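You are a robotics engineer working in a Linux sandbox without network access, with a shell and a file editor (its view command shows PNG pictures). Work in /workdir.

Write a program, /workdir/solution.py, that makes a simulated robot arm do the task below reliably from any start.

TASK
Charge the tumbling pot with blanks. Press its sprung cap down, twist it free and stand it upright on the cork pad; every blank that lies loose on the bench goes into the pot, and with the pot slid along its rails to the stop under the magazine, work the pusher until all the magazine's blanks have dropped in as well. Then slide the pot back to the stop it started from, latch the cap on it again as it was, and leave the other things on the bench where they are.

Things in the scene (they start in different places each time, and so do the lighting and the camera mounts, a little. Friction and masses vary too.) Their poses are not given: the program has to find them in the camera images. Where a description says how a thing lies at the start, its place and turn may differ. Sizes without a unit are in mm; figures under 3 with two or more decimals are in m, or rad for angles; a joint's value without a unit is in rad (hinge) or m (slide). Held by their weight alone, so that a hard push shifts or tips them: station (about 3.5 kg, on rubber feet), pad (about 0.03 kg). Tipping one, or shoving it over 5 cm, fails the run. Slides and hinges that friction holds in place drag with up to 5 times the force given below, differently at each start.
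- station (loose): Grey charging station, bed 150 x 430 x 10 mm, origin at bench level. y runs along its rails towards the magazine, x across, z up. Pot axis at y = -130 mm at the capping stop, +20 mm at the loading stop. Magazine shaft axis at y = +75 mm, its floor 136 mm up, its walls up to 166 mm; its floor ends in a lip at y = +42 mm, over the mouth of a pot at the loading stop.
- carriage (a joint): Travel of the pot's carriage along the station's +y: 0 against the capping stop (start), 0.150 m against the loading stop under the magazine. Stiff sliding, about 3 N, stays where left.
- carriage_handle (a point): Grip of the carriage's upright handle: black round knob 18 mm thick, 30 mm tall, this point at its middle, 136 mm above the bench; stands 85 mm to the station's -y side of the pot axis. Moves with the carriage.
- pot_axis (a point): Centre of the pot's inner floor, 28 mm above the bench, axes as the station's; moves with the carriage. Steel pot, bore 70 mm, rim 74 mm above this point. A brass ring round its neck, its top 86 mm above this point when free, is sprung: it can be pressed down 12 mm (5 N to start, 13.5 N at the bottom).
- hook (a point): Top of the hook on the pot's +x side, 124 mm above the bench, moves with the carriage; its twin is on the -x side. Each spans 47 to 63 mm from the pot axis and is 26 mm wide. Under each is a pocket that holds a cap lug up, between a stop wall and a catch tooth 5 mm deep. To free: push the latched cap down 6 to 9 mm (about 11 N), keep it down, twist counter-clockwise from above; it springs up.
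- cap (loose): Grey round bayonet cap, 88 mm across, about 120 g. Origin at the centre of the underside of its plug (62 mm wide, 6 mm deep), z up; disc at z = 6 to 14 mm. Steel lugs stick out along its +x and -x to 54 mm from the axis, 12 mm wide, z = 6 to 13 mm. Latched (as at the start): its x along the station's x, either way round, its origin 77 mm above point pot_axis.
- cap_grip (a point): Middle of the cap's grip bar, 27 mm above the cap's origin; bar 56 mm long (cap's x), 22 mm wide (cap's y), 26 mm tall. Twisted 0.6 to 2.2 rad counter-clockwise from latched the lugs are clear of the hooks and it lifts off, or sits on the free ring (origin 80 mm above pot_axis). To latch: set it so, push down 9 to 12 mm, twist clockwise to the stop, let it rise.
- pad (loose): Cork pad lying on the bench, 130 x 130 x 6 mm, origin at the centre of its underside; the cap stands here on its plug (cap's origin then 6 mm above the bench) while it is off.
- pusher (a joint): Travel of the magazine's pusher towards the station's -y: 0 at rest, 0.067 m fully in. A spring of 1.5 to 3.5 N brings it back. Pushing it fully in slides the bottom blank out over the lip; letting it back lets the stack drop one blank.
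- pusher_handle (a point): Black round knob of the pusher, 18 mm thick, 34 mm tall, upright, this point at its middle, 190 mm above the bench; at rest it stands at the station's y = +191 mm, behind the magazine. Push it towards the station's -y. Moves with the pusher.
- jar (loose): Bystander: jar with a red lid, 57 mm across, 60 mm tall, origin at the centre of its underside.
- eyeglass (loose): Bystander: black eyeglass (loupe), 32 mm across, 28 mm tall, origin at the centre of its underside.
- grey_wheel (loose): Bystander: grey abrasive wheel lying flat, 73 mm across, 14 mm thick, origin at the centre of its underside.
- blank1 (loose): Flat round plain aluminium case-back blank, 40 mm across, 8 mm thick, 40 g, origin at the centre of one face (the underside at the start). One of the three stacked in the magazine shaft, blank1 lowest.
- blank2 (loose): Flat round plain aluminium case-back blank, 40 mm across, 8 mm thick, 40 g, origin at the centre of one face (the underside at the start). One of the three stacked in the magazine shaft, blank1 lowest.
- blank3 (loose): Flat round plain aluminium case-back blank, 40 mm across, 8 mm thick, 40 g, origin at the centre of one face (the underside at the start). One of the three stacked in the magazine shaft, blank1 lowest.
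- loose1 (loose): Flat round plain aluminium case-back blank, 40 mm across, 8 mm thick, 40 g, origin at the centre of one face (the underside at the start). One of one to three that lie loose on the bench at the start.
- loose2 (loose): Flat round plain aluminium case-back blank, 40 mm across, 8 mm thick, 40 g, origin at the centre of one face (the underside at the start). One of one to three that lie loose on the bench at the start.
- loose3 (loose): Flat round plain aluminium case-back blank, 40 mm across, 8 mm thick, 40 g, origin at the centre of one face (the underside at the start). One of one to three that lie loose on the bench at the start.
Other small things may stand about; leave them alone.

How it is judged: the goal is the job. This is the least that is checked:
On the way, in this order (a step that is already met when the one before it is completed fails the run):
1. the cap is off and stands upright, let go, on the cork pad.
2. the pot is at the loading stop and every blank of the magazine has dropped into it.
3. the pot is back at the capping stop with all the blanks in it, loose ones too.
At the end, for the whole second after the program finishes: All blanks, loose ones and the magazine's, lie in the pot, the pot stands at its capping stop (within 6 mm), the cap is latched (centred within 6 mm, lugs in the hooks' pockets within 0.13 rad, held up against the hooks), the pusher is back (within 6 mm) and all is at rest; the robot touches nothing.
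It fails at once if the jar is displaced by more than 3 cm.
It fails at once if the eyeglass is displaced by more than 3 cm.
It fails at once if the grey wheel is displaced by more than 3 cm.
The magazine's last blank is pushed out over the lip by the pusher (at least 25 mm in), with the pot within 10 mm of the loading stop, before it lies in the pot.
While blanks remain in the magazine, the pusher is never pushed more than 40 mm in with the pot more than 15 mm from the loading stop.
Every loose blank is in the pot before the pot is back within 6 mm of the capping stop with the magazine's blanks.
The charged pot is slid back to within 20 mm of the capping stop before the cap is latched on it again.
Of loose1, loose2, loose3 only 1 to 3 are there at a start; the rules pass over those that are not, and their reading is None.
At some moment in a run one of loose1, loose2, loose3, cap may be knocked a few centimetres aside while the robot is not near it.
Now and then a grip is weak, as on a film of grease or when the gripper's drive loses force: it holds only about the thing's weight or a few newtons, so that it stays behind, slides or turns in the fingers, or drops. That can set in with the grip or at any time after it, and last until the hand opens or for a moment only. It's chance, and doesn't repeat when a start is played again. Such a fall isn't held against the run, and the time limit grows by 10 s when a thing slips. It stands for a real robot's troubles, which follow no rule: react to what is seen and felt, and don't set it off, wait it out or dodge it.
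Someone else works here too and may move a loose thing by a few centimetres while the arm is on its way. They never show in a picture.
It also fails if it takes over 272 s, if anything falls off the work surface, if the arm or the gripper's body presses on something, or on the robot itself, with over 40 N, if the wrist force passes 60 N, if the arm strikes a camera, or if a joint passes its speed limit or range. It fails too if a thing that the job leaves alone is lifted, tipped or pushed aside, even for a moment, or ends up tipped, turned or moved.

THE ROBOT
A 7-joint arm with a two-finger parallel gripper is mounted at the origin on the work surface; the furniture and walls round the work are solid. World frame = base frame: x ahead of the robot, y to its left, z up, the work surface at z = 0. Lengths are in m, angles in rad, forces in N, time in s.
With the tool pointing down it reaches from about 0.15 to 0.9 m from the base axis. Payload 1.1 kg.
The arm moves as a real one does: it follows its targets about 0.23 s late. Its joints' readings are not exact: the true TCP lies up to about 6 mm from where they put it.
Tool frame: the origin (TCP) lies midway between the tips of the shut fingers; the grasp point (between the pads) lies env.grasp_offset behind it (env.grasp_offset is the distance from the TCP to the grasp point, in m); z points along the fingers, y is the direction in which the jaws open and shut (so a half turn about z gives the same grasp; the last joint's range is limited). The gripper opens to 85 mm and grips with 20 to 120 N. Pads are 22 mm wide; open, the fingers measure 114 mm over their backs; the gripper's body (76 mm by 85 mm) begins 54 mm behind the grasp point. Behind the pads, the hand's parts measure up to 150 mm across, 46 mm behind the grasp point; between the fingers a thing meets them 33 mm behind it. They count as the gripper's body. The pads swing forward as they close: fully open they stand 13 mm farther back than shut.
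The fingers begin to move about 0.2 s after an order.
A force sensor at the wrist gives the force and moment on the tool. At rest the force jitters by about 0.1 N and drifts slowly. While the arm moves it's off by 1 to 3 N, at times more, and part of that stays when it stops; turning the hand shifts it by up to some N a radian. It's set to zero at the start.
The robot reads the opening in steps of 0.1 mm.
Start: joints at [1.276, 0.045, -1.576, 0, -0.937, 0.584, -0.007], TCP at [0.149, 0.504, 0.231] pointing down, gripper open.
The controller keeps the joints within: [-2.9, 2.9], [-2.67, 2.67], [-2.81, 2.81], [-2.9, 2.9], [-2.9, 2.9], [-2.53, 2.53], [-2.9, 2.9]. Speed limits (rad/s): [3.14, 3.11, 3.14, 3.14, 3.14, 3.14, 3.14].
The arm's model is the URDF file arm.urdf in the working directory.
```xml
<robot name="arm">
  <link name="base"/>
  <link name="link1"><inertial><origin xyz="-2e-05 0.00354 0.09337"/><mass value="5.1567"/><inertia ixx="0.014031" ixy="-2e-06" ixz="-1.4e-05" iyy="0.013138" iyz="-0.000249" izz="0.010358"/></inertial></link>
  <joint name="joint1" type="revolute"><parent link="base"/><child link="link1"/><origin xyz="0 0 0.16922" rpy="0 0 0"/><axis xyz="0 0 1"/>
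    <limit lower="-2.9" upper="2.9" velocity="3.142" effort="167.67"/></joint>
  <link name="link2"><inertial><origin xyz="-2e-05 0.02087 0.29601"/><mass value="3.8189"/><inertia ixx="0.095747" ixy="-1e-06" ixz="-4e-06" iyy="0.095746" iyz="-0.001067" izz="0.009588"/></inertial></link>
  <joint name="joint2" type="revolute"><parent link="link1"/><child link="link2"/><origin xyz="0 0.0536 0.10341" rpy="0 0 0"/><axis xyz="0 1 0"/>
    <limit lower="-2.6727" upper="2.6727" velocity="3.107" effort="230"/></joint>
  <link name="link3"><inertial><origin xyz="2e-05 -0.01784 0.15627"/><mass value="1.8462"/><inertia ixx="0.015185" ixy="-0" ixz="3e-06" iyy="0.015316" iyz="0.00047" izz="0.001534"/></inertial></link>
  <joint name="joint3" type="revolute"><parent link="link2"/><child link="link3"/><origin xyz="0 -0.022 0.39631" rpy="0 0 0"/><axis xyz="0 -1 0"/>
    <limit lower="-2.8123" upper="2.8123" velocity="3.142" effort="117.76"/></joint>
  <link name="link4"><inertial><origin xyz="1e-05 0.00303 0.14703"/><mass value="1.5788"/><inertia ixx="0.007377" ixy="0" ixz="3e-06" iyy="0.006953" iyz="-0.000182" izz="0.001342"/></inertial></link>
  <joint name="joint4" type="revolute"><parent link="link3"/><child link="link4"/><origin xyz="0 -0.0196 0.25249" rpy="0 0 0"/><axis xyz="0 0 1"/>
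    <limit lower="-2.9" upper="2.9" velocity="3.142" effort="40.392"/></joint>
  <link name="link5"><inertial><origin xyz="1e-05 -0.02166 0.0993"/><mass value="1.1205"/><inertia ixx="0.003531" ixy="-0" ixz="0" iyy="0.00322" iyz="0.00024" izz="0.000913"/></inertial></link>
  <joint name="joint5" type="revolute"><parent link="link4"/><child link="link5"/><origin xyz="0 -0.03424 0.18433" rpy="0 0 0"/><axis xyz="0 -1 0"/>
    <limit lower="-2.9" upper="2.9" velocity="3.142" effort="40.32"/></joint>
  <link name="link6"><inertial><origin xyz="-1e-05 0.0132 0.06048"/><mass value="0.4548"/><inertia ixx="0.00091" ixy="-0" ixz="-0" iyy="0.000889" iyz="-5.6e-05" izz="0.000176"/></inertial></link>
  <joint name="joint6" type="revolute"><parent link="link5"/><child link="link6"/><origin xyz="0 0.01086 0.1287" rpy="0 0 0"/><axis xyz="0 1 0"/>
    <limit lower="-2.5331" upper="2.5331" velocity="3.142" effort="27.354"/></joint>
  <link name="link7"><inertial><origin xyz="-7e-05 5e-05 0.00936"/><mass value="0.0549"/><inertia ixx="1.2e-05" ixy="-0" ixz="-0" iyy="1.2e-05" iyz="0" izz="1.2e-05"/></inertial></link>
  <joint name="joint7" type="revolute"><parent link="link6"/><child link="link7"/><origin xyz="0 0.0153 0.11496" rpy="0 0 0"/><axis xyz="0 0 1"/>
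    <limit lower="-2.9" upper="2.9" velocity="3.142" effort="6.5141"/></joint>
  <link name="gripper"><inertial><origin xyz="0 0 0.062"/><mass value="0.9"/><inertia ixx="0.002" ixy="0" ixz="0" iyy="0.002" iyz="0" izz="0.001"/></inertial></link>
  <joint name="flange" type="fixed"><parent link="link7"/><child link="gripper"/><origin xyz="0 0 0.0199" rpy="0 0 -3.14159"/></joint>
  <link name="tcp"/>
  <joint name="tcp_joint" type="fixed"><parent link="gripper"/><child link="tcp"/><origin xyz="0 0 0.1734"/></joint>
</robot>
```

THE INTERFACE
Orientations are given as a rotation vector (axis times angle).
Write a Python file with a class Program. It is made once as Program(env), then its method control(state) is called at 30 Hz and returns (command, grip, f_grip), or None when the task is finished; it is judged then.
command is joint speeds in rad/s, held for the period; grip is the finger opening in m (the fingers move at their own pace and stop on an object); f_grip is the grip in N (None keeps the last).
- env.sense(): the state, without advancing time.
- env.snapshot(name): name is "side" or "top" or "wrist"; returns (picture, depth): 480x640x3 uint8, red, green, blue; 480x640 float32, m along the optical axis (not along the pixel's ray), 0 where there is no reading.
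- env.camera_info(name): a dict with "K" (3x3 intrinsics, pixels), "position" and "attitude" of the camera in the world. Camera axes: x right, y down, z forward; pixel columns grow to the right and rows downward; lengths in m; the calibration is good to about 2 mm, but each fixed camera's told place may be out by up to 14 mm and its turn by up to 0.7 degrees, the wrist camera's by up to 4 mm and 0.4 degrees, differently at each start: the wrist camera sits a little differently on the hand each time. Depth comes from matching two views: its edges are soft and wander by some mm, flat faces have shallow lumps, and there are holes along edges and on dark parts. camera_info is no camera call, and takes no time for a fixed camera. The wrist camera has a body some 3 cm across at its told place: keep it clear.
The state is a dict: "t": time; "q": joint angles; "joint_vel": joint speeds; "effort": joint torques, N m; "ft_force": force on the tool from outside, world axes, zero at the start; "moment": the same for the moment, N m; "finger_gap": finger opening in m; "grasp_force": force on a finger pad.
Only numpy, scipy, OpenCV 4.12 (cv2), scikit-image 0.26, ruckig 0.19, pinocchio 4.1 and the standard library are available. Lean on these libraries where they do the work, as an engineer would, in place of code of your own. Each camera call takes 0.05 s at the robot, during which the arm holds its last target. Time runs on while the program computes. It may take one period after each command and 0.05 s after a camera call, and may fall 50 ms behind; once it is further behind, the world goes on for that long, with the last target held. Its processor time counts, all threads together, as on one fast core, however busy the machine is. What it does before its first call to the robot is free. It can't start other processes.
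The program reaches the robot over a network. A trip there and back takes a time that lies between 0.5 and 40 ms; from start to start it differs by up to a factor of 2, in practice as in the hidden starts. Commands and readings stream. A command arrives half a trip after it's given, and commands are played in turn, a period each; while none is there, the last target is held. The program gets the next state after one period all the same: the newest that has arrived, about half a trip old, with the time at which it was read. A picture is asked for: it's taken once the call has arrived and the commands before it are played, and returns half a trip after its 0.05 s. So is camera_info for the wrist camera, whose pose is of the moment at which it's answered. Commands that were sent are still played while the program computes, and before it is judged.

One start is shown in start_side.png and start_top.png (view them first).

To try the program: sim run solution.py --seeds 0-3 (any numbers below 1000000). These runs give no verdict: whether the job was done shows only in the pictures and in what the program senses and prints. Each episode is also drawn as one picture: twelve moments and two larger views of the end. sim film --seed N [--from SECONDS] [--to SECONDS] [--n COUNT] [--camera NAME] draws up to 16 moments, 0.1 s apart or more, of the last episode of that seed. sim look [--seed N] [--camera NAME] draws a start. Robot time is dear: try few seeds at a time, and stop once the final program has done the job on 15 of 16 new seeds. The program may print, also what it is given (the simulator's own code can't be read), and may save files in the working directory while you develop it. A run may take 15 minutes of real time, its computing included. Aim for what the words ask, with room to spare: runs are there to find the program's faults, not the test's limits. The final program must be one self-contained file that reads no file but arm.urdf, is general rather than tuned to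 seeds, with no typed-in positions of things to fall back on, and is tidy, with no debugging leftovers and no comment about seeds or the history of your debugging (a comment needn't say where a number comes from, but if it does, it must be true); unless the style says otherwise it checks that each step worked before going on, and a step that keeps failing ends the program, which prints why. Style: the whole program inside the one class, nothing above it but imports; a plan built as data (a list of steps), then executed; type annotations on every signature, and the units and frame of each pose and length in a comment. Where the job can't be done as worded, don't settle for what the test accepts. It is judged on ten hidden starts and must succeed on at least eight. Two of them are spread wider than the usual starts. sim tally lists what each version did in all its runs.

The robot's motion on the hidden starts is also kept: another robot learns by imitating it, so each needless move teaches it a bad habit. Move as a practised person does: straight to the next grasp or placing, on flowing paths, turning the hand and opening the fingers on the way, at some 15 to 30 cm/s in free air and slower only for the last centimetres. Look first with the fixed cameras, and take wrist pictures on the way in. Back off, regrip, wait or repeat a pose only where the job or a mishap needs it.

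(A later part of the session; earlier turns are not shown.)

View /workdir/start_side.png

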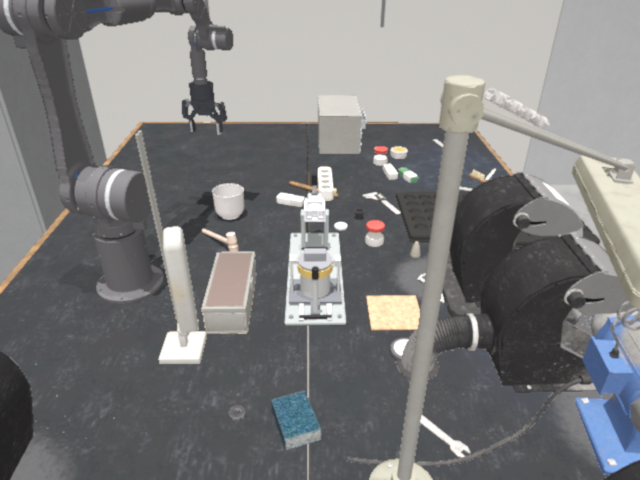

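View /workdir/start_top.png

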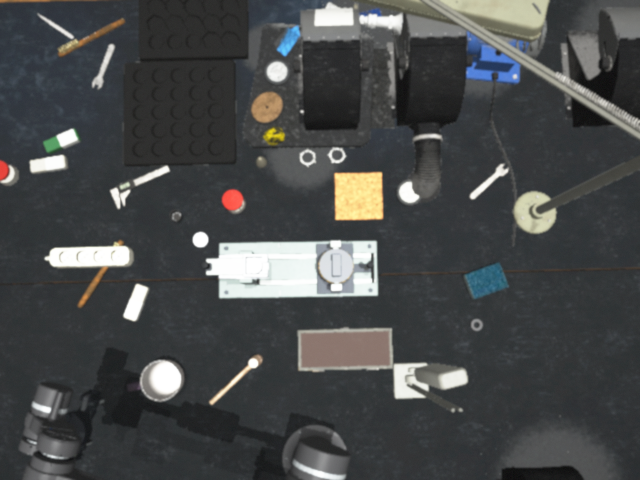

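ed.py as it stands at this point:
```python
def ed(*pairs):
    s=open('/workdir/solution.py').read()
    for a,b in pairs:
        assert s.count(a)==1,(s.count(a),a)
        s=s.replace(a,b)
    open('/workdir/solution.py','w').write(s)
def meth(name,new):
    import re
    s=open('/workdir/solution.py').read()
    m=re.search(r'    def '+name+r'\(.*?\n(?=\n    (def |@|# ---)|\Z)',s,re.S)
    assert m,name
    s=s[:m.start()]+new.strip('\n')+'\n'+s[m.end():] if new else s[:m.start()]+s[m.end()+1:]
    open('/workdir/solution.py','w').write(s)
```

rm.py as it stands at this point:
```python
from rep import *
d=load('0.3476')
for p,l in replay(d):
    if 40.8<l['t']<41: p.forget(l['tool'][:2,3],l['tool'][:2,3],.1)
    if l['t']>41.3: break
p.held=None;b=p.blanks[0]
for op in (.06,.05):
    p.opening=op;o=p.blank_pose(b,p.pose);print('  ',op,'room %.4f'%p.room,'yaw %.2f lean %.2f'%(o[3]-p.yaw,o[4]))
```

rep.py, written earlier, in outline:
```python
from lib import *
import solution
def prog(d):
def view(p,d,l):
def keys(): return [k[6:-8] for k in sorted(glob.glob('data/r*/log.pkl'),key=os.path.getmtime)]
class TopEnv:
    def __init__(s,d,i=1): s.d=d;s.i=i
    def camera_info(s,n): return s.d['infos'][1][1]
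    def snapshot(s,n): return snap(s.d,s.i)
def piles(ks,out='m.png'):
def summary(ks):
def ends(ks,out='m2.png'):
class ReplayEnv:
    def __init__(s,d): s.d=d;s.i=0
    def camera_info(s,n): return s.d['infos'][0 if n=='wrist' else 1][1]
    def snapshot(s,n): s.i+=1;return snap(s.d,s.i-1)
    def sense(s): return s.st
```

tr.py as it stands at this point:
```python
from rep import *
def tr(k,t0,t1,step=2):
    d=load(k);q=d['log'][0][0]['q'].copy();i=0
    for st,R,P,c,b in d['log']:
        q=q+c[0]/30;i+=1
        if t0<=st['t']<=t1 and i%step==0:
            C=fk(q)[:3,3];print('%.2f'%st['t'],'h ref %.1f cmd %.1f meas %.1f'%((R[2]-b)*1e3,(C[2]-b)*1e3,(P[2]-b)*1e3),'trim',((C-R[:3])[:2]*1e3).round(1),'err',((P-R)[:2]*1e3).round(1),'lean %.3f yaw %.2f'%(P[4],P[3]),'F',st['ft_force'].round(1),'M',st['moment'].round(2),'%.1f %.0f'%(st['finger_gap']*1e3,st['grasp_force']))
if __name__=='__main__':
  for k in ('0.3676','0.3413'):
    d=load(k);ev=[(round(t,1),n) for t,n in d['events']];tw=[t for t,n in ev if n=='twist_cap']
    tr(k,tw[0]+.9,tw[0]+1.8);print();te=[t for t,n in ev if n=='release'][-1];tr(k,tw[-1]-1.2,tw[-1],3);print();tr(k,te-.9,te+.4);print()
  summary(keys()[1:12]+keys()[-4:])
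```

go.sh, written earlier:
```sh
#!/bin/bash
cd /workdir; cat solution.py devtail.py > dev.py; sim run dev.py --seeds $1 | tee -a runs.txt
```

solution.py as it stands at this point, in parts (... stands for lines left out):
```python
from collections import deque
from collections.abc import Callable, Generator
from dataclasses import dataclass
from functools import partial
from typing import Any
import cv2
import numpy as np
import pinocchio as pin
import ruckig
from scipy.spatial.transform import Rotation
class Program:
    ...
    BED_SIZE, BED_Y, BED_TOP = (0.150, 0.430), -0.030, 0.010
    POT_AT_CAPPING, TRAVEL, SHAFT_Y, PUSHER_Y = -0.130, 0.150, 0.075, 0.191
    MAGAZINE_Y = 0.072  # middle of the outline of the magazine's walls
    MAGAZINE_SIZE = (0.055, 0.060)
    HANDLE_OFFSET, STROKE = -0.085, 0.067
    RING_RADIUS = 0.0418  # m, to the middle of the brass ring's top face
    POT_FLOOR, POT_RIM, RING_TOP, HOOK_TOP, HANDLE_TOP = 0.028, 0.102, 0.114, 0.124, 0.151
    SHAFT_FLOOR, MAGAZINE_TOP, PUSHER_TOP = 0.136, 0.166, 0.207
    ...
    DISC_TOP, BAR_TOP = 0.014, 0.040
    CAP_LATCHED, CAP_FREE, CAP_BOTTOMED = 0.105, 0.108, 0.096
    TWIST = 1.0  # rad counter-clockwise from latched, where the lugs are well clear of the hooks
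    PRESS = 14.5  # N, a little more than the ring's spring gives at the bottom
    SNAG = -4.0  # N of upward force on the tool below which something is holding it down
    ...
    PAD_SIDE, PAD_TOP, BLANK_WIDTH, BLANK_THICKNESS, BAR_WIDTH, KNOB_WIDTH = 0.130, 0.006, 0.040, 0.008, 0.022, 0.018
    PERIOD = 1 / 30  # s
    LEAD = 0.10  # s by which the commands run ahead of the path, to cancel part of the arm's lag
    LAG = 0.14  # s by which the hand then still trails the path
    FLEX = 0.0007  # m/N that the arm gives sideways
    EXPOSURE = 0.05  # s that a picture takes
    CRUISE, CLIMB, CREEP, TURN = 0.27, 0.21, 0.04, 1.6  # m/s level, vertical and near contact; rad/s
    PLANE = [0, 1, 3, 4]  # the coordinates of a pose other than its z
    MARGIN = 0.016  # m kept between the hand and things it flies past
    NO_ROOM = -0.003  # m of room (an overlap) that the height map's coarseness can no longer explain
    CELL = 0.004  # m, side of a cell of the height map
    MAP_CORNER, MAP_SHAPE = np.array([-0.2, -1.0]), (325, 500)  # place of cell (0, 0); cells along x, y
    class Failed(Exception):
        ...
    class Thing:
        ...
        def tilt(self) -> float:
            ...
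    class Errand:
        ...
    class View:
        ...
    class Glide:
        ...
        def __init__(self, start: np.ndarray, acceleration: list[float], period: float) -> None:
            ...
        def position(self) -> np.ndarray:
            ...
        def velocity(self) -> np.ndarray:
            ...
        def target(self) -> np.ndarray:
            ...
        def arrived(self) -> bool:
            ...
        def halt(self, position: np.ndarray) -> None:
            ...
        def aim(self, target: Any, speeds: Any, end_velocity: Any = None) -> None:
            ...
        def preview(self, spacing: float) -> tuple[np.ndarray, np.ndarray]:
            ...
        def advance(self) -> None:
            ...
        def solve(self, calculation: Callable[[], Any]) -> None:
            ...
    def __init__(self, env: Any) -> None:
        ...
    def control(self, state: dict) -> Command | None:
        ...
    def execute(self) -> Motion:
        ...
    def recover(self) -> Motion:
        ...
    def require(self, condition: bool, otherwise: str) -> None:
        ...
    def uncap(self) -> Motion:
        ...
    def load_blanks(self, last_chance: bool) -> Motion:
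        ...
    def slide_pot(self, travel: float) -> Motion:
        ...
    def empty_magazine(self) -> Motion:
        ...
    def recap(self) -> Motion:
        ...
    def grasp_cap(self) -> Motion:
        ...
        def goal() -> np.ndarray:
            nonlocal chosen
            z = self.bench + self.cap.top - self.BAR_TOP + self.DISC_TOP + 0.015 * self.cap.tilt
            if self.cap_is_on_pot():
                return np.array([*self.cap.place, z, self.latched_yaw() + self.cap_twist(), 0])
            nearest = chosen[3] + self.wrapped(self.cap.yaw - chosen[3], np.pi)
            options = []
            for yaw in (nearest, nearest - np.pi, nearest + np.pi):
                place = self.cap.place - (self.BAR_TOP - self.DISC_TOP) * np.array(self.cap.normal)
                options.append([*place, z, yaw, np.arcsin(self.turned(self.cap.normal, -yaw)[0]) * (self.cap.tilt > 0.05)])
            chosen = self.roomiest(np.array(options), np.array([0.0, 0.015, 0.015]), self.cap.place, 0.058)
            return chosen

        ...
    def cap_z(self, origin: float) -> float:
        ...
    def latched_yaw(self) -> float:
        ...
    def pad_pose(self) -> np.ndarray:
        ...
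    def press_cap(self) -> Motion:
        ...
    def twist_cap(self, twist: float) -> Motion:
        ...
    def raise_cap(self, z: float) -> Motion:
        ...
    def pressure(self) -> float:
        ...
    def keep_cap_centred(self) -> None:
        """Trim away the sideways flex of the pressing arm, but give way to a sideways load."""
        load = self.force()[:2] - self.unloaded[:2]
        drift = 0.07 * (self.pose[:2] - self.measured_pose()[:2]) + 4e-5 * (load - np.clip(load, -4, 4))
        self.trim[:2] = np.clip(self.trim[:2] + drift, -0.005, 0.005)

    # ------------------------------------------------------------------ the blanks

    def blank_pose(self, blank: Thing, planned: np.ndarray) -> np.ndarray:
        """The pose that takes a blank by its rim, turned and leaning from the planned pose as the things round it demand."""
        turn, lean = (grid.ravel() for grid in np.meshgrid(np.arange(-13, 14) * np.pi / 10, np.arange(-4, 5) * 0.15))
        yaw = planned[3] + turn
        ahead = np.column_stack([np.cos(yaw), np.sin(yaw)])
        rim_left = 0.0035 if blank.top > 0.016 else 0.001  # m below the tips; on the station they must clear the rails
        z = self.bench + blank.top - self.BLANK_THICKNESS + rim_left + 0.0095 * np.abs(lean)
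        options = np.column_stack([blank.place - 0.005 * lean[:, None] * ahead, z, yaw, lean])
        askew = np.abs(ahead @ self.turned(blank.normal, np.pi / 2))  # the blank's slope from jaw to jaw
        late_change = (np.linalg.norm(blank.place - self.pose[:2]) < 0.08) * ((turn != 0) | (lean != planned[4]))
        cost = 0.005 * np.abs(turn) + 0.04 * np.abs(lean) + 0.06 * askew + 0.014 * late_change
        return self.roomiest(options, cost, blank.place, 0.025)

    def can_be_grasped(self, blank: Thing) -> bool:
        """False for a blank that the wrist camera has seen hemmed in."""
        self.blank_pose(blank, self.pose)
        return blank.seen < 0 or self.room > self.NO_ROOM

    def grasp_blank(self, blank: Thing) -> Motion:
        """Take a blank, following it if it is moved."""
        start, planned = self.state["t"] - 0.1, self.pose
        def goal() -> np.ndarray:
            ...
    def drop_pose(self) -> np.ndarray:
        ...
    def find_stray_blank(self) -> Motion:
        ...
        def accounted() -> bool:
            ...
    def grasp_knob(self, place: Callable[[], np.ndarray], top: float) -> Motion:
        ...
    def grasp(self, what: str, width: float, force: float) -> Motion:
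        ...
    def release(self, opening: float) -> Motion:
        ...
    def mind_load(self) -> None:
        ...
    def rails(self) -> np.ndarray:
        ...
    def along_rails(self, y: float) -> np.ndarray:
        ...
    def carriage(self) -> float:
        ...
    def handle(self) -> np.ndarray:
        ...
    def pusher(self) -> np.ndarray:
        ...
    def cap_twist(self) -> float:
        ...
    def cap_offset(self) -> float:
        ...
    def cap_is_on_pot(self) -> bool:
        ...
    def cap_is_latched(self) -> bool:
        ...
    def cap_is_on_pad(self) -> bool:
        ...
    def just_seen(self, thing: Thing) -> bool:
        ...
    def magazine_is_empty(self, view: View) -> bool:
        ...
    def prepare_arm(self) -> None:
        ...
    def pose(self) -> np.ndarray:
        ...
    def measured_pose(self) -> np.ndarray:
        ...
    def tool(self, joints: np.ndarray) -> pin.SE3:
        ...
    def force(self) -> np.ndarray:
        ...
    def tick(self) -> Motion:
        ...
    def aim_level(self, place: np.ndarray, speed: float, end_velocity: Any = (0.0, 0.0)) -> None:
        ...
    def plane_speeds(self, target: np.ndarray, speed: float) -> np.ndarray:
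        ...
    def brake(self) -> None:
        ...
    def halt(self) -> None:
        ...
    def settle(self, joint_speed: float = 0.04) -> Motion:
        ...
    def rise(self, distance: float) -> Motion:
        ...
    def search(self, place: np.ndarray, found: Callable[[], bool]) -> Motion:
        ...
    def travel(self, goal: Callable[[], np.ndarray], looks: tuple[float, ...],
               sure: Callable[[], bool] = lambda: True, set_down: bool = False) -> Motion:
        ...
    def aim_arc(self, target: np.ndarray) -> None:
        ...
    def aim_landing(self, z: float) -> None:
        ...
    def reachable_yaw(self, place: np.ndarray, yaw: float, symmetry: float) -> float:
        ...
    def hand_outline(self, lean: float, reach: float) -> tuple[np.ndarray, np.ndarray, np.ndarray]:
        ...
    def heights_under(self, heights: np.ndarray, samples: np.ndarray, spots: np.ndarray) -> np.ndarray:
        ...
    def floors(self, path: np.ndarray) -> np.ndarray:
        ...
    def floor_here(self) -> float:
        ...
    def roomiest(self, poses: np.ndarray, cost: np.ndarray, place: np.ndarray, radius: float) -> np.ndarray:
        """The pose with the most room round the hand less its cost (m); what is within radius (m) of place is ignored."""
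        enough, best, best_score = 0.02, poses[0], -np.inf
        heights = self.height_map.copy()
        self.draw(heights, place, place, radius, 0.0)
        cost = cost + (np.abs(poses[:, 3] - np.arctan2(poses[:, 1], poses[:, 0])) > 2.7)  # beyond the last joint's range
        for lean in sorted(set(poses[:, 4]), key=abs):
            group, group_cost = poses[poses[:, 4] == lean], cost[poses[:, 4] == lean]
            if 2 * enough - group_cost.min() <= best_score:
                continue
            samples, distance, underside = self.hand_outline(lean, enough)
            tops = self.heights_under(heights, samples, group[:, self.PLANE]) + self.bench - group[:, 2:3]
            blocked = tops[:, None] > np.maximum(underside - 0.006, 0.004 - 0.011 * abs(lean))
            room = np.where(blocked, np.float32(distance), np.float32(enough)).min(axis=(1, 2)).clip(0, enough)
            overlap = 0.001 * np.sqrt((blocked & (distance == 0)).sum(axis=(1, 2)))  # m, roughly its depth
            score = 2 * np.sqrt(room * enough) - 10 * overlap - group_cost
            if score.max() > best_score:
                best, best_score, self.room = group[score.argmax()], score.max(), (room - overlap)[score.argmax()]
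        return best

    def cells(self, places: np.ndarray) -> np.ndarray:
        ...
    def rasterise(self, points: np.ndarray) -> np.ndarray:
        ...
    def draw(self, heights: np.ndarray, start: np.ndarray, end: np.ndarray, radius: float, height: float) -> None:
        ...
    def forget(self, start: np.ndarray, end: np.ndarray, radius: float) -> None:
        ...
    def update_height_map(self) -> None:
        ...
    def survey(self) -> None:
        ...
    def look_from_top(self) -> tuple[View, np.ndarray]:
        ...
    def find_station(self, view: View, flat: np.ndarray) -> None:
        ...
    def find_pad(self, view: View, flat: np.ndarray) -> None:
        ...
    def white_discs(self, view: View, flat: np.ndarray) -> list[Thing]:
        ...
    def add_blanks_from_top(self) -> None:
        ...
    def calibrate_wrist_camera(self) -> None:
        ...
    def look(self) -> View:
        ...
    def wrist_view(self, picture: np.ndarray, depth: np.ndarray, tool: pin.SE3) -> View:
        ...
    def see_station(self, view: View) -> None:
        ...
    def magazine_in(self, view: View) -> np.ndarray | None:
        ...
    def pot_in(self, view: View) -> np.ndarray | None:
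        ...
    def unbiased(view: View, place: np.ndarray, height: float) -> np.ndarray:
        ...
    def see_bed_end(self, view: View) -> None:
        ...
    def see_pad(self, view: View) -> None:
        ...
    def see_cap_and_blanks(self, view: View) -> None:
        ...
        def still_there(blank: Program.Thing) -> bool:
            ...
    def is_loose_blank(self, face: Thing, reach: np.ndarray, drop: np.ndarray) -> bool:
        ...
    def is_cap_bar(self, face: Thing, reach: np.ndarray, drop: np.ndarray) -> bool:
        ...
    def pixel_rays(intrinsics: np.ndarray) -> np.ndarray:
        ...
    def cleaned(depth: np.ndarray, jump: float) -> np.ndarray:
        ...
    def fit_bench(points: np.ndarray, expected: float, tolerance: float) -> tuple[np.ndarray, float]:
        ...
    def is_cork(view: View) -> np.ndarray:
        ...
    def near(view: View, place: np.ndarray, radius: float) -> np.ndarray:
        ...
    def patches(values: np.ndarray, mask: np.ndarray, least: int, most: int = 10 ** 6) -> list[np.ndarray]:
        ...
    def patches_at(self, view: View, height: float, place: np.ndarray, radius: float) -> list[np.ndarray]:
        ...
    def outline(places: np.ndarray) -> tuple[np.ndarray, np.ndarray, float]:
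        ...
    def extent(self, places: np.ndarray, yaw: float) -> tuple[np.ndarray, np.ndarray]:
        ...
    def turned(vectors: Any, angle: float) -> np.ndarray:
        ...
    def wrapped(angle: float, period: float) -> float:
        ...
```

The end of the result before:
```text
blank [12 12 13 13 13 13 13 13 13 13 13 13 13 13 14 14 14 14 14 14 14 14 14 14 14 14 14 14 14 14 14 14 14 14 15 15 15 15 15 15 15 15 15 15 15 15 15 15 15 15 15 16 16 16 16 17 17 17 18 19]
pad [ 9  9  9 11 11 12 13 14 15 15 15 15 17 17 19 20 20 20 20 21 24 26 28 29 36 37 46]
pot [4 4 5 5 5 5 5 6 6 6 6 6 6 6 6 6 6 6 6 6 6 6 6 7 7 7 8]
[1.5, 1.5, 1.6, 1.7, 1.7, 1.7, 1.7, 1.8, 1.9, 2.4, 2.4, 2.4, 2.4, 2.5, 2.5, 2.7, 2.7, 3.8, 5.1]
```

```bash
cd /workdir && cat > e15.py <<'E'
from ed import *
meth('blank_pose','''    def blank_pose(self, blank: Thing, planned: np.ndarray) -> np.ndarray:
        """The pose that takes a blank by its rim.

        It turns and leans from the planned pose as the things round it demand, and at need grips higher up.
        """
        grids = np.meshgrid(np.arange(-13, 14) * np.pi / 10, np.arange(-4, 5) * 0.15, [0.0, 0.002])
        turn, lean, higher = (grid.ravel() for grid in grids)  # rad, rad, m
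        yaw = planned[3] + turn
        ahead = np.column_stack([np.cos(yaw), np.sin(yaw)])
        z = self.bench + blank.top - self.BLANK_THICKNESS + 0.0018 + higher + 0.0095 * np.abs(lean)
        options = np.column_stack([blank.place - 0.005 * lean[:, None] * ahead, z, yaw, lean])
        askew = np.abs(ahead @ self.turned(blank.normal, np.pi / 2))  # the blank's slope from jaw to jaw
        late_change = (np.linalg.norm(blank.place - self.pose[:2]) < 0.08) * ((turn != 0) | (lean != planned[4]))
        cost = 0.005 * np.abs(turn) + 0.04 * np.abs(lean) + 20 * higher + 0.06 * askew + 0.014 * late_change
        return self.roomiest(options, cost, blank.place, 0.025)
''')
ed(('''                place = self.cap.place - (self.BAR_TOP - self.DISC_TOP) * np.array(self.cap.normal)
                options.append([*place, z, yaw, np.arcsin(self.turned(self.cap.normal, -yaw)[0]) * (self.cap.tilt > 0.05)])
''','''                lean = np.arcsin(self.turned(self.cap.normal, -yaw)[0]) * (self.cap.tilt > 0.05)
                options.append([*place, z + 0.002, yaw, lean])  # higher, as here no spring gives under the tips
'''),
('''            options = []
''','''            place, options = self.cap.place - (self.BAR_TOP - self.DISC_TOP) * np.array(self.cap.normal), []
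'''),
('0.004 - 0.011 * abs(lean)','0.0035 - 0.011 * abs(lean)'))
E
python3 e15.py; python3 rm.py; awk 'length>120{print FNR": "length}' solution.py | tr '\n' ' '; python3 -m pyflakes solution.py; ./go.sh 18,7 2>&1 | grep -v picture;  python3 -c "
from rep import *
summary(keys()[-2:]);plot(load(keys()[-1]))"
```

View /workdir/m.png

```text
145: 122 339: 125 505: 122 509: 124 533: 121 793: 122 841: 124 849: 122 853: 121 944: 126 1121: 123 1177: 127 seed 18: ran (52.48 s, 0.07 s of it while the program computed)
  peaks (forces smoothed over 0.04 s; joint_speed as a share of its limit): {'wrist_N': 26.27, 'joint_speed': 0.55}; upsets: ['loose2 knocked at 7.8 s', 'pad was moved 35 mm at 8.0 s']
  printed:
    key 0.3413_-0.0202
    mount [ 0.0794  0.0092 -0.1385] blanks 1
    Done: the pot is charged and capped.
seed 7: ran (53.9 s)
  peaks (forces smoothed over 0.04 s; joint_speed as a share of its limit): {'wrist_N': 27.19, 'joint_speed': 0.53}; upsets: ['loose3 knocked at 30.4 s']
  printed:
    key 0.3631_0.0014
    mount [ 0.0772  0.0109 -0.1401] blanks 2
    Done: the pot is charged and capped.
2 run
0.3631_0.0014 t 52.3 off [ 2.9 -0.5] top 145.5 tilt 0.005 twist -0.031 car 1.1 fill 43 station moved [-1.1 -4.7] ['0.6s h112.0', '0.8s h115.2']
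0.3413_-0.0202 t 50.9 off [1.2 0.2] top 145.7 tilt 0.002 twist -0.038 car 1.6 fill 46 station moved [-1.3 -2.7] ['0.7s h112.0', '0.8s h114.8']
Traceback (most recent call last):
  File "/workdir/rm.py", line 6, in <module>
    p.held=None;b=p.blanks[0]
                  ~~~~~~~~^^^
IndexError: list index out of range
```

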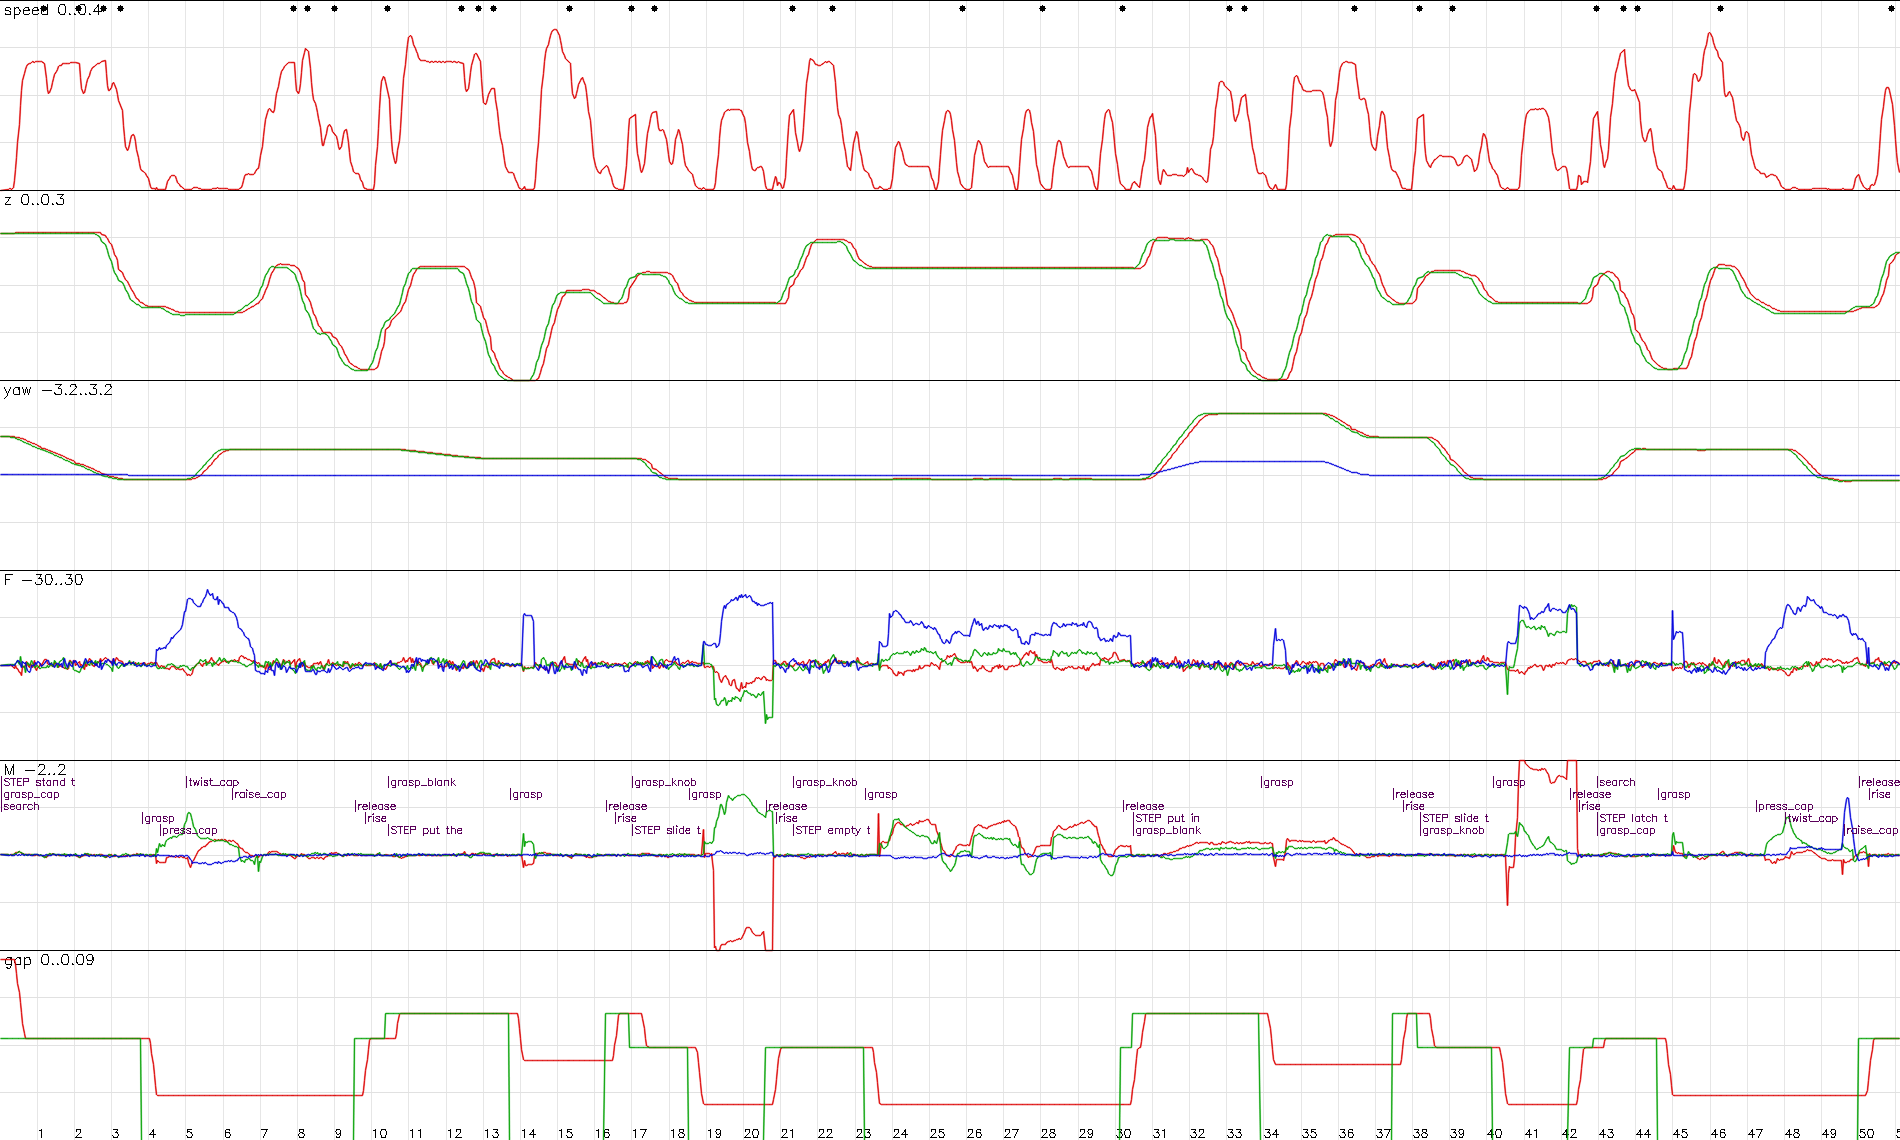

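```bash
cd /workdir && python3 - <<'E'
from ed import *
ed(('[0.0, 0.002])','[0.0, 0.0025])'),('+ 0.0018 + higher','+ 0.001 + higher'),('+ 20 * higher','+ 16 * higher'),('0.0035 - 0.011 * abs(lean)','0.004 - 0.011 * abs(lean)'))
from tr import *
d=load('0.3631');looks(d,2,13);looks(d,42,60);ev=[(round(a,1),n) for a,n in d['events'] if a>43];print(ev)
g=[a for a,n in ev if n=='grasp'][-1];tr('0.3631',g,g+.8,3);t=[a for a,n in ev if n=='press_cap'][0];tr('0.3631',t-.3,t+3.2,4)
for l in d['log']:
    if abs(l[0]['t']-g-.4)<.02 or abs(l[0]['t']-t-.6)<.02: print(l[1],l[2])
a=[l['i'] for l in d['looks'] if l['held']=='cap'];b=load('0.3413');c=[l['i'] for l in b['looks'] if l['held']=='cap']
cv2.imwrite('m.png',np.vstack([np.hstack([cv2.resize(snap(x,i)[0][170:430,180:440,::-1],None,fx=2,fy=2) for i in (I[0],I[-1],x['looks'][-1]['i'])]) for x,I in ((d,a),(b,c))]))
E
```

View /workdir/m.png

```text
  2.6 #4 None [0.462 0.071 0.232] fill 0.000 bench -0.0053 yaw -0.0840 car -0.0016 nb 2 cpu 0.053 mag[0.5432 0.1951] pot[ 0.526  -0.0082] cap[ 0.526  -0.0081]h0.1455 y3.06 t0.00 pad[ 0.6661 -0.2411] b0[0.4589 0.3572]h0.0078
  3.0 #5 None [ 0.518 -0.002  0.187] fill 0.000 bench -0.0054 yaw -0.0840 car 0.0017 nb 2 cpu 0.049 pot[ 0.5259 -0.0085] cap[ 0.5255 -0.0084]h0.1455 y3.05 t0.00 pad[ 0.6659 -0.2411]
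  7.4 #6 cap [ 0.592 -0.117  0.182] fill 0.001 bench -0.0057 yaw -0.0840 car 0.0017 nb 2 cpu 0.044 pot[ 0.5261 -0.0085] pad[ 0.6659 -0.2411]
  7.7 #7 cap [ 0.634 -0.186  0.146] fill 0.001 bench -0.0060 yaw -0.0840 car 0.0017 nb 2 cpu 0.053 pad[ 0.6667 -0.2415]
  8.1 #8 cap [ 0.663 -0.222  0.087] fill 0.001 bench -0.0059 yaw -0.0840 car 0.0010 nb 2 cpu 0.049 pad[ 0.6667 -0.2415]
  9.4 #9 None [ 0.666 -0.224  0.07 ] fill 0.001 bench -0.0062 yaw -0.0840 car 0.0013 nb 2 cpu 0.046 cap[ 0.6649 -0.2246]h0.0461 y1.41 t0.00 pad[ 0.6668 -0.2423]
 11.9 #10 None [0.485 0.298 0.219] fill 0.001 bench -0.0060 yaw -0.0840 car 0.0013 nb 2 cpu 0.043 b0[0.5454 0.3924]h0.0082 b1[0.4599 0.3568]h0.0080
 12.5 #11 None [0.461 0.357 0.128] fill 0.001 bench -0.0060 yaw -0.0840 car 0.0013 nb 2 cpu 0.038 b0[0.5445 0.3936]h0.0081 b1[0.4581 0.3581]h0.0078
 12.9 #12 None [0.459 0.359 0.056] fill 0.001 bench -0.0057 yaw -0.0840 car 0.0013 nb 2 cpu 0.042 b0[0.5438 0.3931]h0.0080 b1[0.458  0.3574]h0.0078
 44.0 #29 None [ 0.518 -0.095  0.137] fill 0.043 bench -0.0058 yaw -0.0840 car 0.0012 nb 0 cpu 0.042 pot[ 0.5261 -0.0101] pad[ 0.6646 -0.2423]
 44.9 #30 None [ 0.601 -0.165  0.15 ] fill 0.043 bench -0.0058 yaw -0.0840 car 0.0001 nb 0 cpu 0.046 pot[ 0.5264 -0.0102] cap[ 0.6643 -0.2249]h0.0461 y1.42 t0.01 pad[ 0.6654 -0.2431]
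 45.4 #31 None [ 0.652 -0.21   0.084] fill 0.043 bench -0.0061 yaw -0.0840 car 0.0012 nb 0 cpu 0.054 cap[ 0.6653 -0.2257]h0.0461 y1.43 t0.01 pad[ 0.6663 -0.2429]
 47.7 #32 cap [ 0.591 -0.105  0.173] fill 0.043 bench -0.0066 yaw -0.0840 car 0.0008 nb 0 cpu 0.049 pot[ 0.5266 -0.0106] pad[ 0.6667 -0.2429]
 52.3 #33 None [ 0.528 -0.01   0.173] fill 0.043 bench -0.0062 yaw -0.0840 car 0.0016 nb 0 cpu 0.055 pot[ 0.5255 -0.0097] cap[ 0.5284 -0.0103]h0.1455 y3.03 t0.00 pad[ 0.6664 -0.2422]
[(43.3, 'release'), (43.5, 'rise'), (44.0, 'STEP latch the cap on the pot'), (44.0, 'grasp_cap'), (44.0, 'search'), (46.1, 'grasp'), (48.7, 'press_cap'), (49.5, 'twist_cap'), (51.1, 'raise_cap'), (51.4, 'release'), (51.7, 'rise')]
46.10 h ref 22.9 cmd 20.5 meas 30.0 trim [-0.  0.] err [ 1.  -0.3] lean 0.000 yaw 1.43 F [0.1 0.5 0.6] M [ 0.01  0.   -0.  ] 48.0 0
46.20 h ref 22.2 cmd 22.2 meas 26.1 trim [-0.  0.] err [ 0.9 -0.4] lean 0.001 yaw 1.43 F [-0.2  0.6 -0.5] M [ 0.    0.01 -0.  ] 48.0 0
46.30 h ref 22.2 cmd 22.2 meas 23.8 trim [-0.  0.] err [ 0.6 -0.3] lean 0.001 yaw 1.43 F [-0.1 -0.2 -0.4] M [-0. -0.  0.] 48.0 0
46.40 h ref 22.2 cmd 22.2 meas 23.4 trim [-0.  0.] err [ 0.7 -0.4] lean 0.001 yaw 1.43 F [-0.1  0.1 -0.2] M [-0.01  0.01 -0.01] 39.7 0
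46.50 h ref 22.2 cmd 22.2 meas 23.4 trim [-0.  0.] err [ 0.8 -0.4] lean 0.001 yaw 1.43 F [-0.5 -0.2  1.5] M [-0.04  0.37 -0.03] 24.7 1
46.60 h ref 22.5 cmd 23.9 meas 23.6 trim [-0.  0.] err [ 1.2 -0.5] lean 0.001 yaw 1.43 F [-0.4 -0.2  9.7] M [0.   0.24 0.  ] 20.9 63
46.70 h ref 27.0 cmd 35.6 meas 23.6 trim [-0.  0.] err [ 1.2 -0.5] lean 0.001 yaw 1.43 F [-0.4 -0.2  8.8] M [-0.02  0.18 -0.01] 20.9 63
46.80 h ref 40.1 cmd 57.3 meas 23.7 trim [-0.8  1.2] err [ 1.4 -0.8] lean 0.001 yaw 1.43 F [ 0.6 -0.4  1. ] M [-0.09 -0.08  0.  ] 20.9 62
46.90 h ref 59.7 cmd 80.6 meas 27.9 trim [-4.9  7.6] err [ 0.3 -3.6] lean -0.001 yaw 1.43 F [-1.8  0.5 -3.2] M [-0.01  0.04  0.01] 20.9 62
48.42 h ref 137.0 cmd 132.8 meas 152.0 trim [-0.  0.] err [ 1.5 -1.5] lean -0.002 yaw 0.92 F [-1.3  0.2 -0.7] M [-0.01  0.01 -0.01] 20.9 62
48.56 h ref 131.7 cmd 127.7 meas 139.9 trim [-0.  0.] err [ 0.2 -0.9] lean -0.000 yaw 0.92 F [ 0.2 -0.6 -0.6] M [-0.01  0.    0.  ] 20.9 62
48.69 h ref 127.8 cmd 125.8 meas 133.9 trim [-0.1  0. ] err [ 0.8 -0.5] lean -0.001 yaw 0.92 F [ 0.4  0.8 -1.7] M [ 0.   -0.01 -0.01] 20.9 62
48.83 h ref 123.7 cmd 120.2 meas 129.4 trim [-0.3  0.1] err [ 0.7 -0.3] lean -0.001 yaw 0.92 F [-0.2 -0.2 -0.7] M [ 0.01  0.02 -0.01] 20.9 62
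48.96 h ref 119.0 cmd 115.5 meas 125.7 trim [-0.5  0.2] err [ 0.8 -0.2] lean -0.001 yaw 0.92 F [-1.1 -0.9  4.6] M [-0.07  0.15 -0.  ] 20.9 63
49.09 h ref 114.4 cmd 111.0 meas 121.5 trim [-0.7  0.2] err [ 0.9 -0.1] lean -0.001 yaw 0.92 F [-1.6 -1.4  7. ] M [-0.17  0.26  0.  ] 20.9 63
49.23 h ref 112.4 cmd 112.9 meas 117.4 trim [-1.   0.3] err [ 0.9 -0.1] lean -0.002 yaw 0.92 F [-1.5 -0.9 10.1] M [-0.18  0.34  0.01] 20.9 63
49.36 h ref 112.2 cmd 111.4 meas 115.5 trim [-1.2  0.3] err [ 0.9 -0.1] lean -0.002 yaw 0.92 F [-1.5 -1.5 11.5] M [-0.2   0.36  0.01] 20.9 64
49.49 h ref 112.6 cmd 112.6 meas 115.2 trim [-1.5  0.3] err [ 0.9 -0.1] lean -0.002 yaw 0.92 F [-2.7 -1.9 17.3] M [-0.24  0.61 -0.  ] 20.9 64
49.62 h ref 112.6 cmd 112.9 meas 115.2 trim [-1.7  0.3] err [ 0.9 -0.1] lean -0.002 yaw 0.91 F [-3.5 -1.4 20.3] M [-0.22  0.69  0.13] 20.9 65
49.76 h ref 112.6 cmd 113.1 meas 115.2 trim [-2.1  0.4] err [1.3 0. ] lean -0.003 yaw 0.88 F [-0.4 -0.3 17.2] M [0.04 0.33 0.15] 20.9 64
49.89 h ref 112.6 cmd 113.3 meas 115.2 trim [-2.5  0.3] err [1.6 0.1] lean -0.004 yaw 0.78 F [-0.5 -0.4 17.6] M [0.06 0.27 0.15] 20.9 65
50.02 h ref 112.6 cmd 113.5 meas 115.2 trim [-2.9  0.3] err [1.6 0.2] lean -0.005 yaw 0.62 F [ 0.6 -0.6 20.1] M [0.12 0.19 0.15] 20.9 65
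50.16 h ref 112.6 cmd 113.9 meas 115.2 trim [-3.4  0.2] err [1.5 0.2] lean -0.005 yaw 0.44 F [ 0.  -1.  20.9] M [0.09 0.12 0.16] 20.9 65
50.29 h ref 112.6 cmd 114.2 meas 115.2 trim [-3.7  0.2] err [1.1 0.2] lean -0.006 yaw 0.26 F [ 0.4 -0.  19.1] M [0.1  0.08 0.17] 20.9 65
50.42 h ref 112.6 cmd 114.4 meas 115.2 trim [-4.   0.1] err [0.7 0.2] lean -0.006 yaw 0.09 F [-0.9  0.4 18.7] M [0.13 0.2  0.13] 20.9 65
50.56 h ref 112.6 cmd 114.6 meas 115.3 trim [-4.1  0.1] err [0.3 0.2] lean -0.006 yaw -0.01 F [ 0.2  0.2 16.4] M [0.03 0.05 0.14] 20.9 64
50.69 h ref 112.6 cmd 114.7 meas 115.3 trim [-4.1  0. ] err [0.1 0.2] lean -0.006 yaw -0.05 F [ 0.4  0.2 14.8] M [ 0.02 -0.02  0.13] 20.9 64
50.83 h ref 112.6 cmd 114.7 meas 115.3 trim [-4.1 -0. ] err [-0.1  0.2] lean -0.006 yaw -0.08 F [-0.1 -1.  14.5] M [-0.    0.03  0.11] 20.9 64
50.96 h ref 112.6 cmd 114.7 meas 115.3 trim [-4.1 -0.1] err [-0.1  0.2] lean -0.006 yaw -0.11 F [-0.1 -1.2 14. ] M [0.01 0.08 0.12] 20.9 64
51.09 h ref 112.9 cmd 116.5 meas 115.3 trim [-3.6 -0.1] err [-0.1  0.4] lean -0.006 yaw -0.14 F [ 1.8  4.2 13.3] M [ 0.94 -0.19  0.81] 20.9 64
51.23 h ref 117.4 cmd 123.6 meas 115.3 trim [-2.1 -0.2] err [-0.1  0.4] lean -0.006 yaw -0.15 F [ 1.6  2.7 10.4] M [ 0.69 -0.25  0.81] 20.9 64
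51.36 h ref 122.3 cmd 126.9 meas 116.5 trim [-1.2 -0.2] err [-0.2  0.4] lean -0.006 yaw -0.13 F [1.5 0.8 9.8] M [ 0.35 -0.16 -0.05] 20.9 64
51.49 h ref 123.1 cmd 124.9 meas 120.2 trim [-0.8 -0.2] err [-0.2  0.4] lean -0.004 yaw -0.12 F [-0.7 -1.   8.4] M [ 0.01  0.05 -0.08] 20.9 63
51.62 h ref 123.1 cmd 124.4 meas 121.4 trim [-0.6 -0.1] err [-0.1  0.3] lean -0.003 yaw -0.12 F [-0.9 -0.7  7.5] M [ 0.01  0.1  -0.04] 20.9 63
51.76 h ref 124.1 cmd 128.2 meas 121.4 trim [-0.4 -0.1] err [-0.2  0.4] lean -0.002 yaw -0.12 F [-0.  -0.6  1. ] M [-0.03 -0.01 -0.01] 39.1 0
51.89 h ref 135.6 cmd 150.9 meas 122.5 trim [-0.3 -0.1] err [-1.5  0.4] lean 0.003 yaw -0.11 F [-0.1 -0.3 -0.4] M [-0.02  0.01 -0.01] 48.0 0
[ 0.6654 -0.2257  0.0161  1.4271 -0.    ] [ 0.6662 -0.2261  0.0174  1.4272  0.0007]
[ 0.5266 -0.0106  0.1061  0.916   0.    ] [ 0.5275 -0.0108  0.1094  0.9159 -0.0017]
```

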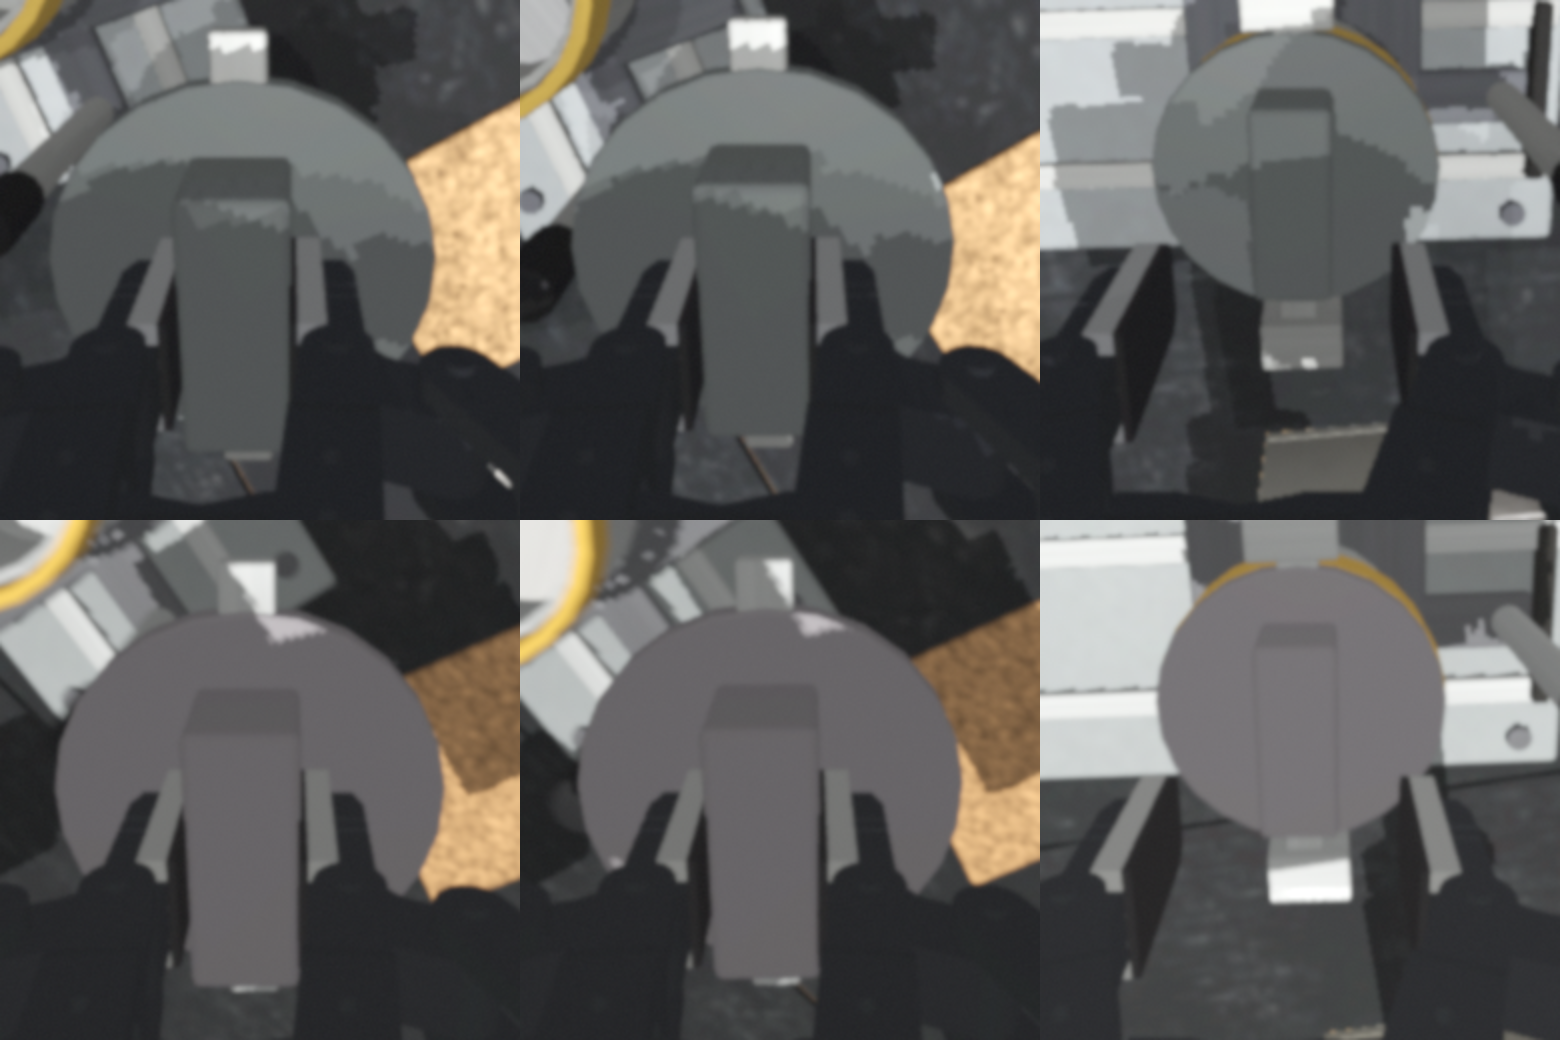

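```bash
cd /workdir && cat > oh.py <<'E'
from rep import *
for k in keys():
    d=load(k);p=prog(d);o=[]
    for l in d['looks']:
        if l['held']!='cap': continue
        depth=p.cleaned(snap(d,l['i'])[1],.012)[::2,::2];x,y,z=np.moveaxis(p.wrist_rays*depth[...,None]+np.float32(p.mount),-1,0)
        h=l['hang'];e=x[(abs(y)<.007)&(abs(z-h+.013)<.006)&(x>.015)&(x<.045)]
        b=x[(abs(y)<.007)&(abs(z-h+.026)<.002)&(x>0)&(x<.045)]
        o.append('%4.1f(%d) %4.1f'%(np.median(e)*1e3-28 if len(e) else np.nan,len(e),b.max()*1e3-28 if len(b) else np.nan))
    l=d['looks'][-1];T=l['things'];off=p.turned(T['cap']['place']-T['pot']['place'],-l['yaw'])*1e3
    print(k[:6],' | '.join(o[:3]+o[-1:]),' off',off.round(1))
E
python3 oh.py
```

```text
Traceback (most recent call last):
  File "/workdir/oh.py", line 7, in <module>
    h=l['hang'];e=x[(abs(y)<.007)&(abs(z-h+.013)<.006)&(x>.015)&(x<.045)]
      ~^^^^^^^^
KeyError: 'hang'
```

```bash
cd /workdir && sed -i 's/for k in keys():/for k in keys()[1:]:/; s/h=l\[.hang.\]/h=l.get("hang",.002)/' oh.py && python3 oh.py
```

```text
0.3571 -1.8(100) -1.5 | -1.6(101) -1.4 | -1.8(101) -1.5 | -1.1(95) -1.0  off [-1.9 -2.2]
0.3669 -1.6(88) -1.7 | -1.7(92) -1.7 | -1.7(88) -1.8 | -1.1(92) -0.9  off [-0.2 -1.6]
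0.3431 -1.9(101) -1.9 | -2.0(110) -1.9 | -2.0(105) -2.0 | -1.2(101) -1.1  off [-0.7  1.6]
0.3446 -0.4(89) -0.3 | -0.5(87) -0.4 | -0.5(87) -0.5 | -0.2(86) -0.3  off [-0.4 -0.1]
0.3739  0.2(106)  0.0 |  0.2(101)  0.4 |  0.1(104)  0.3 | -0.2(100) -0.2  off [-1.3  0.1]
0.3433 -0.0(96)  0.0 |  0.1(97) -0.1 |  0.0(98)  0.2 |  0.1(93)  0.4  off [-0.   0.8]
0.3503  1.7(115)  0.8 |  1.7(112)  0.6 |  1.7(117)  0.6 | -1.9(94) -1.6  off [-2.7 -0.9]
0.3443 -0.2(92) -0.2 | -0.2(93)  0.2 | -0.2(96) -0.1 |  0.3(100)  0.7  off [0.7 0.2]
0.3472 -0.5(96) -0.2 | -0.5(97) -0.2 | -0.5(96) -0.2 |  0.5(96)  0.6  off [0.2 0.4]
0.3373 -0.4(104) -0.5 | -0.3(101) -0.4 | -0.4(102) -0.4 | -0.2(95) -0.2  off [0.  0.1]
0.3676 -0.5(87) -0.2 | -0.5(88) -0.4 | -0.6(87) -0.4 |  0.3(92)  0.4  off [0.4 0.4]
0.3714 -0.9(97) -0.3 | -0.9(100) -0.3 | -0.8(100) -0.3 |  1.2(94)  1.0  off [ 1.  -1.8]
0.3253 -0.8(92) -0.9 | -0.8(88) -0.4 | -0.7(89) -0.8 | -0.3(88) -0.3  off [-0.2 -0.7]
0.3769 -1.2(99) -0.8 | -1.2(102) -0.8 | -1.2(101) -0.8 | -0.4(101) -0.6  off [-0.3  0.3]
0.3652 -0.5(100) -0.5 |  nan(0)  nan | -0.3(93) -0.3 | -0.3(93) -0.3  off [181.5 -49. ]
0.3629 -0.4(89) -0.2 | -0.3(93)  0.1 | -0.3(89) -0.2 | -0.3(89) -0.2  off [145.   21.3]
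0.3536 -0.4(89) -0.4 | -0.5(78) -0.3 | -1.4(105) -1.8 |  0.6(92)  0.8  off [-0.3 -0. ]
0.3397 -0.3(99)  0.1 | -0.2(105) -0.4 | -0.3(105)  0.2 | -0.7(98) -0.3  off [-0.1 -0.1]
0.3476  0.1(102)  0.3 |  0.2(105)  0.3 |  0.1(102)  0.1 | -0.5(103) -0.4  off [-0.7 -0.5]
0.3598 -0.3(86) -0.1 | -0.3(87) -0.1 | -0.4(91) -0.6 | -0.3(89)  0.0  off [0.4 0.1]
0.3631 -0.4(97) -0.2 | -0.3(97) -0.2 | -0.2(95)  0.0 |  1.6(89)  2.1  off [ 2.9 -0.3]
0.3413 -0.2(107) -0.2 | -0.1(106)  0.2 |  0.0(108)  0.2 |  0.2(103)  0.3  off [1.1 0.3]
```

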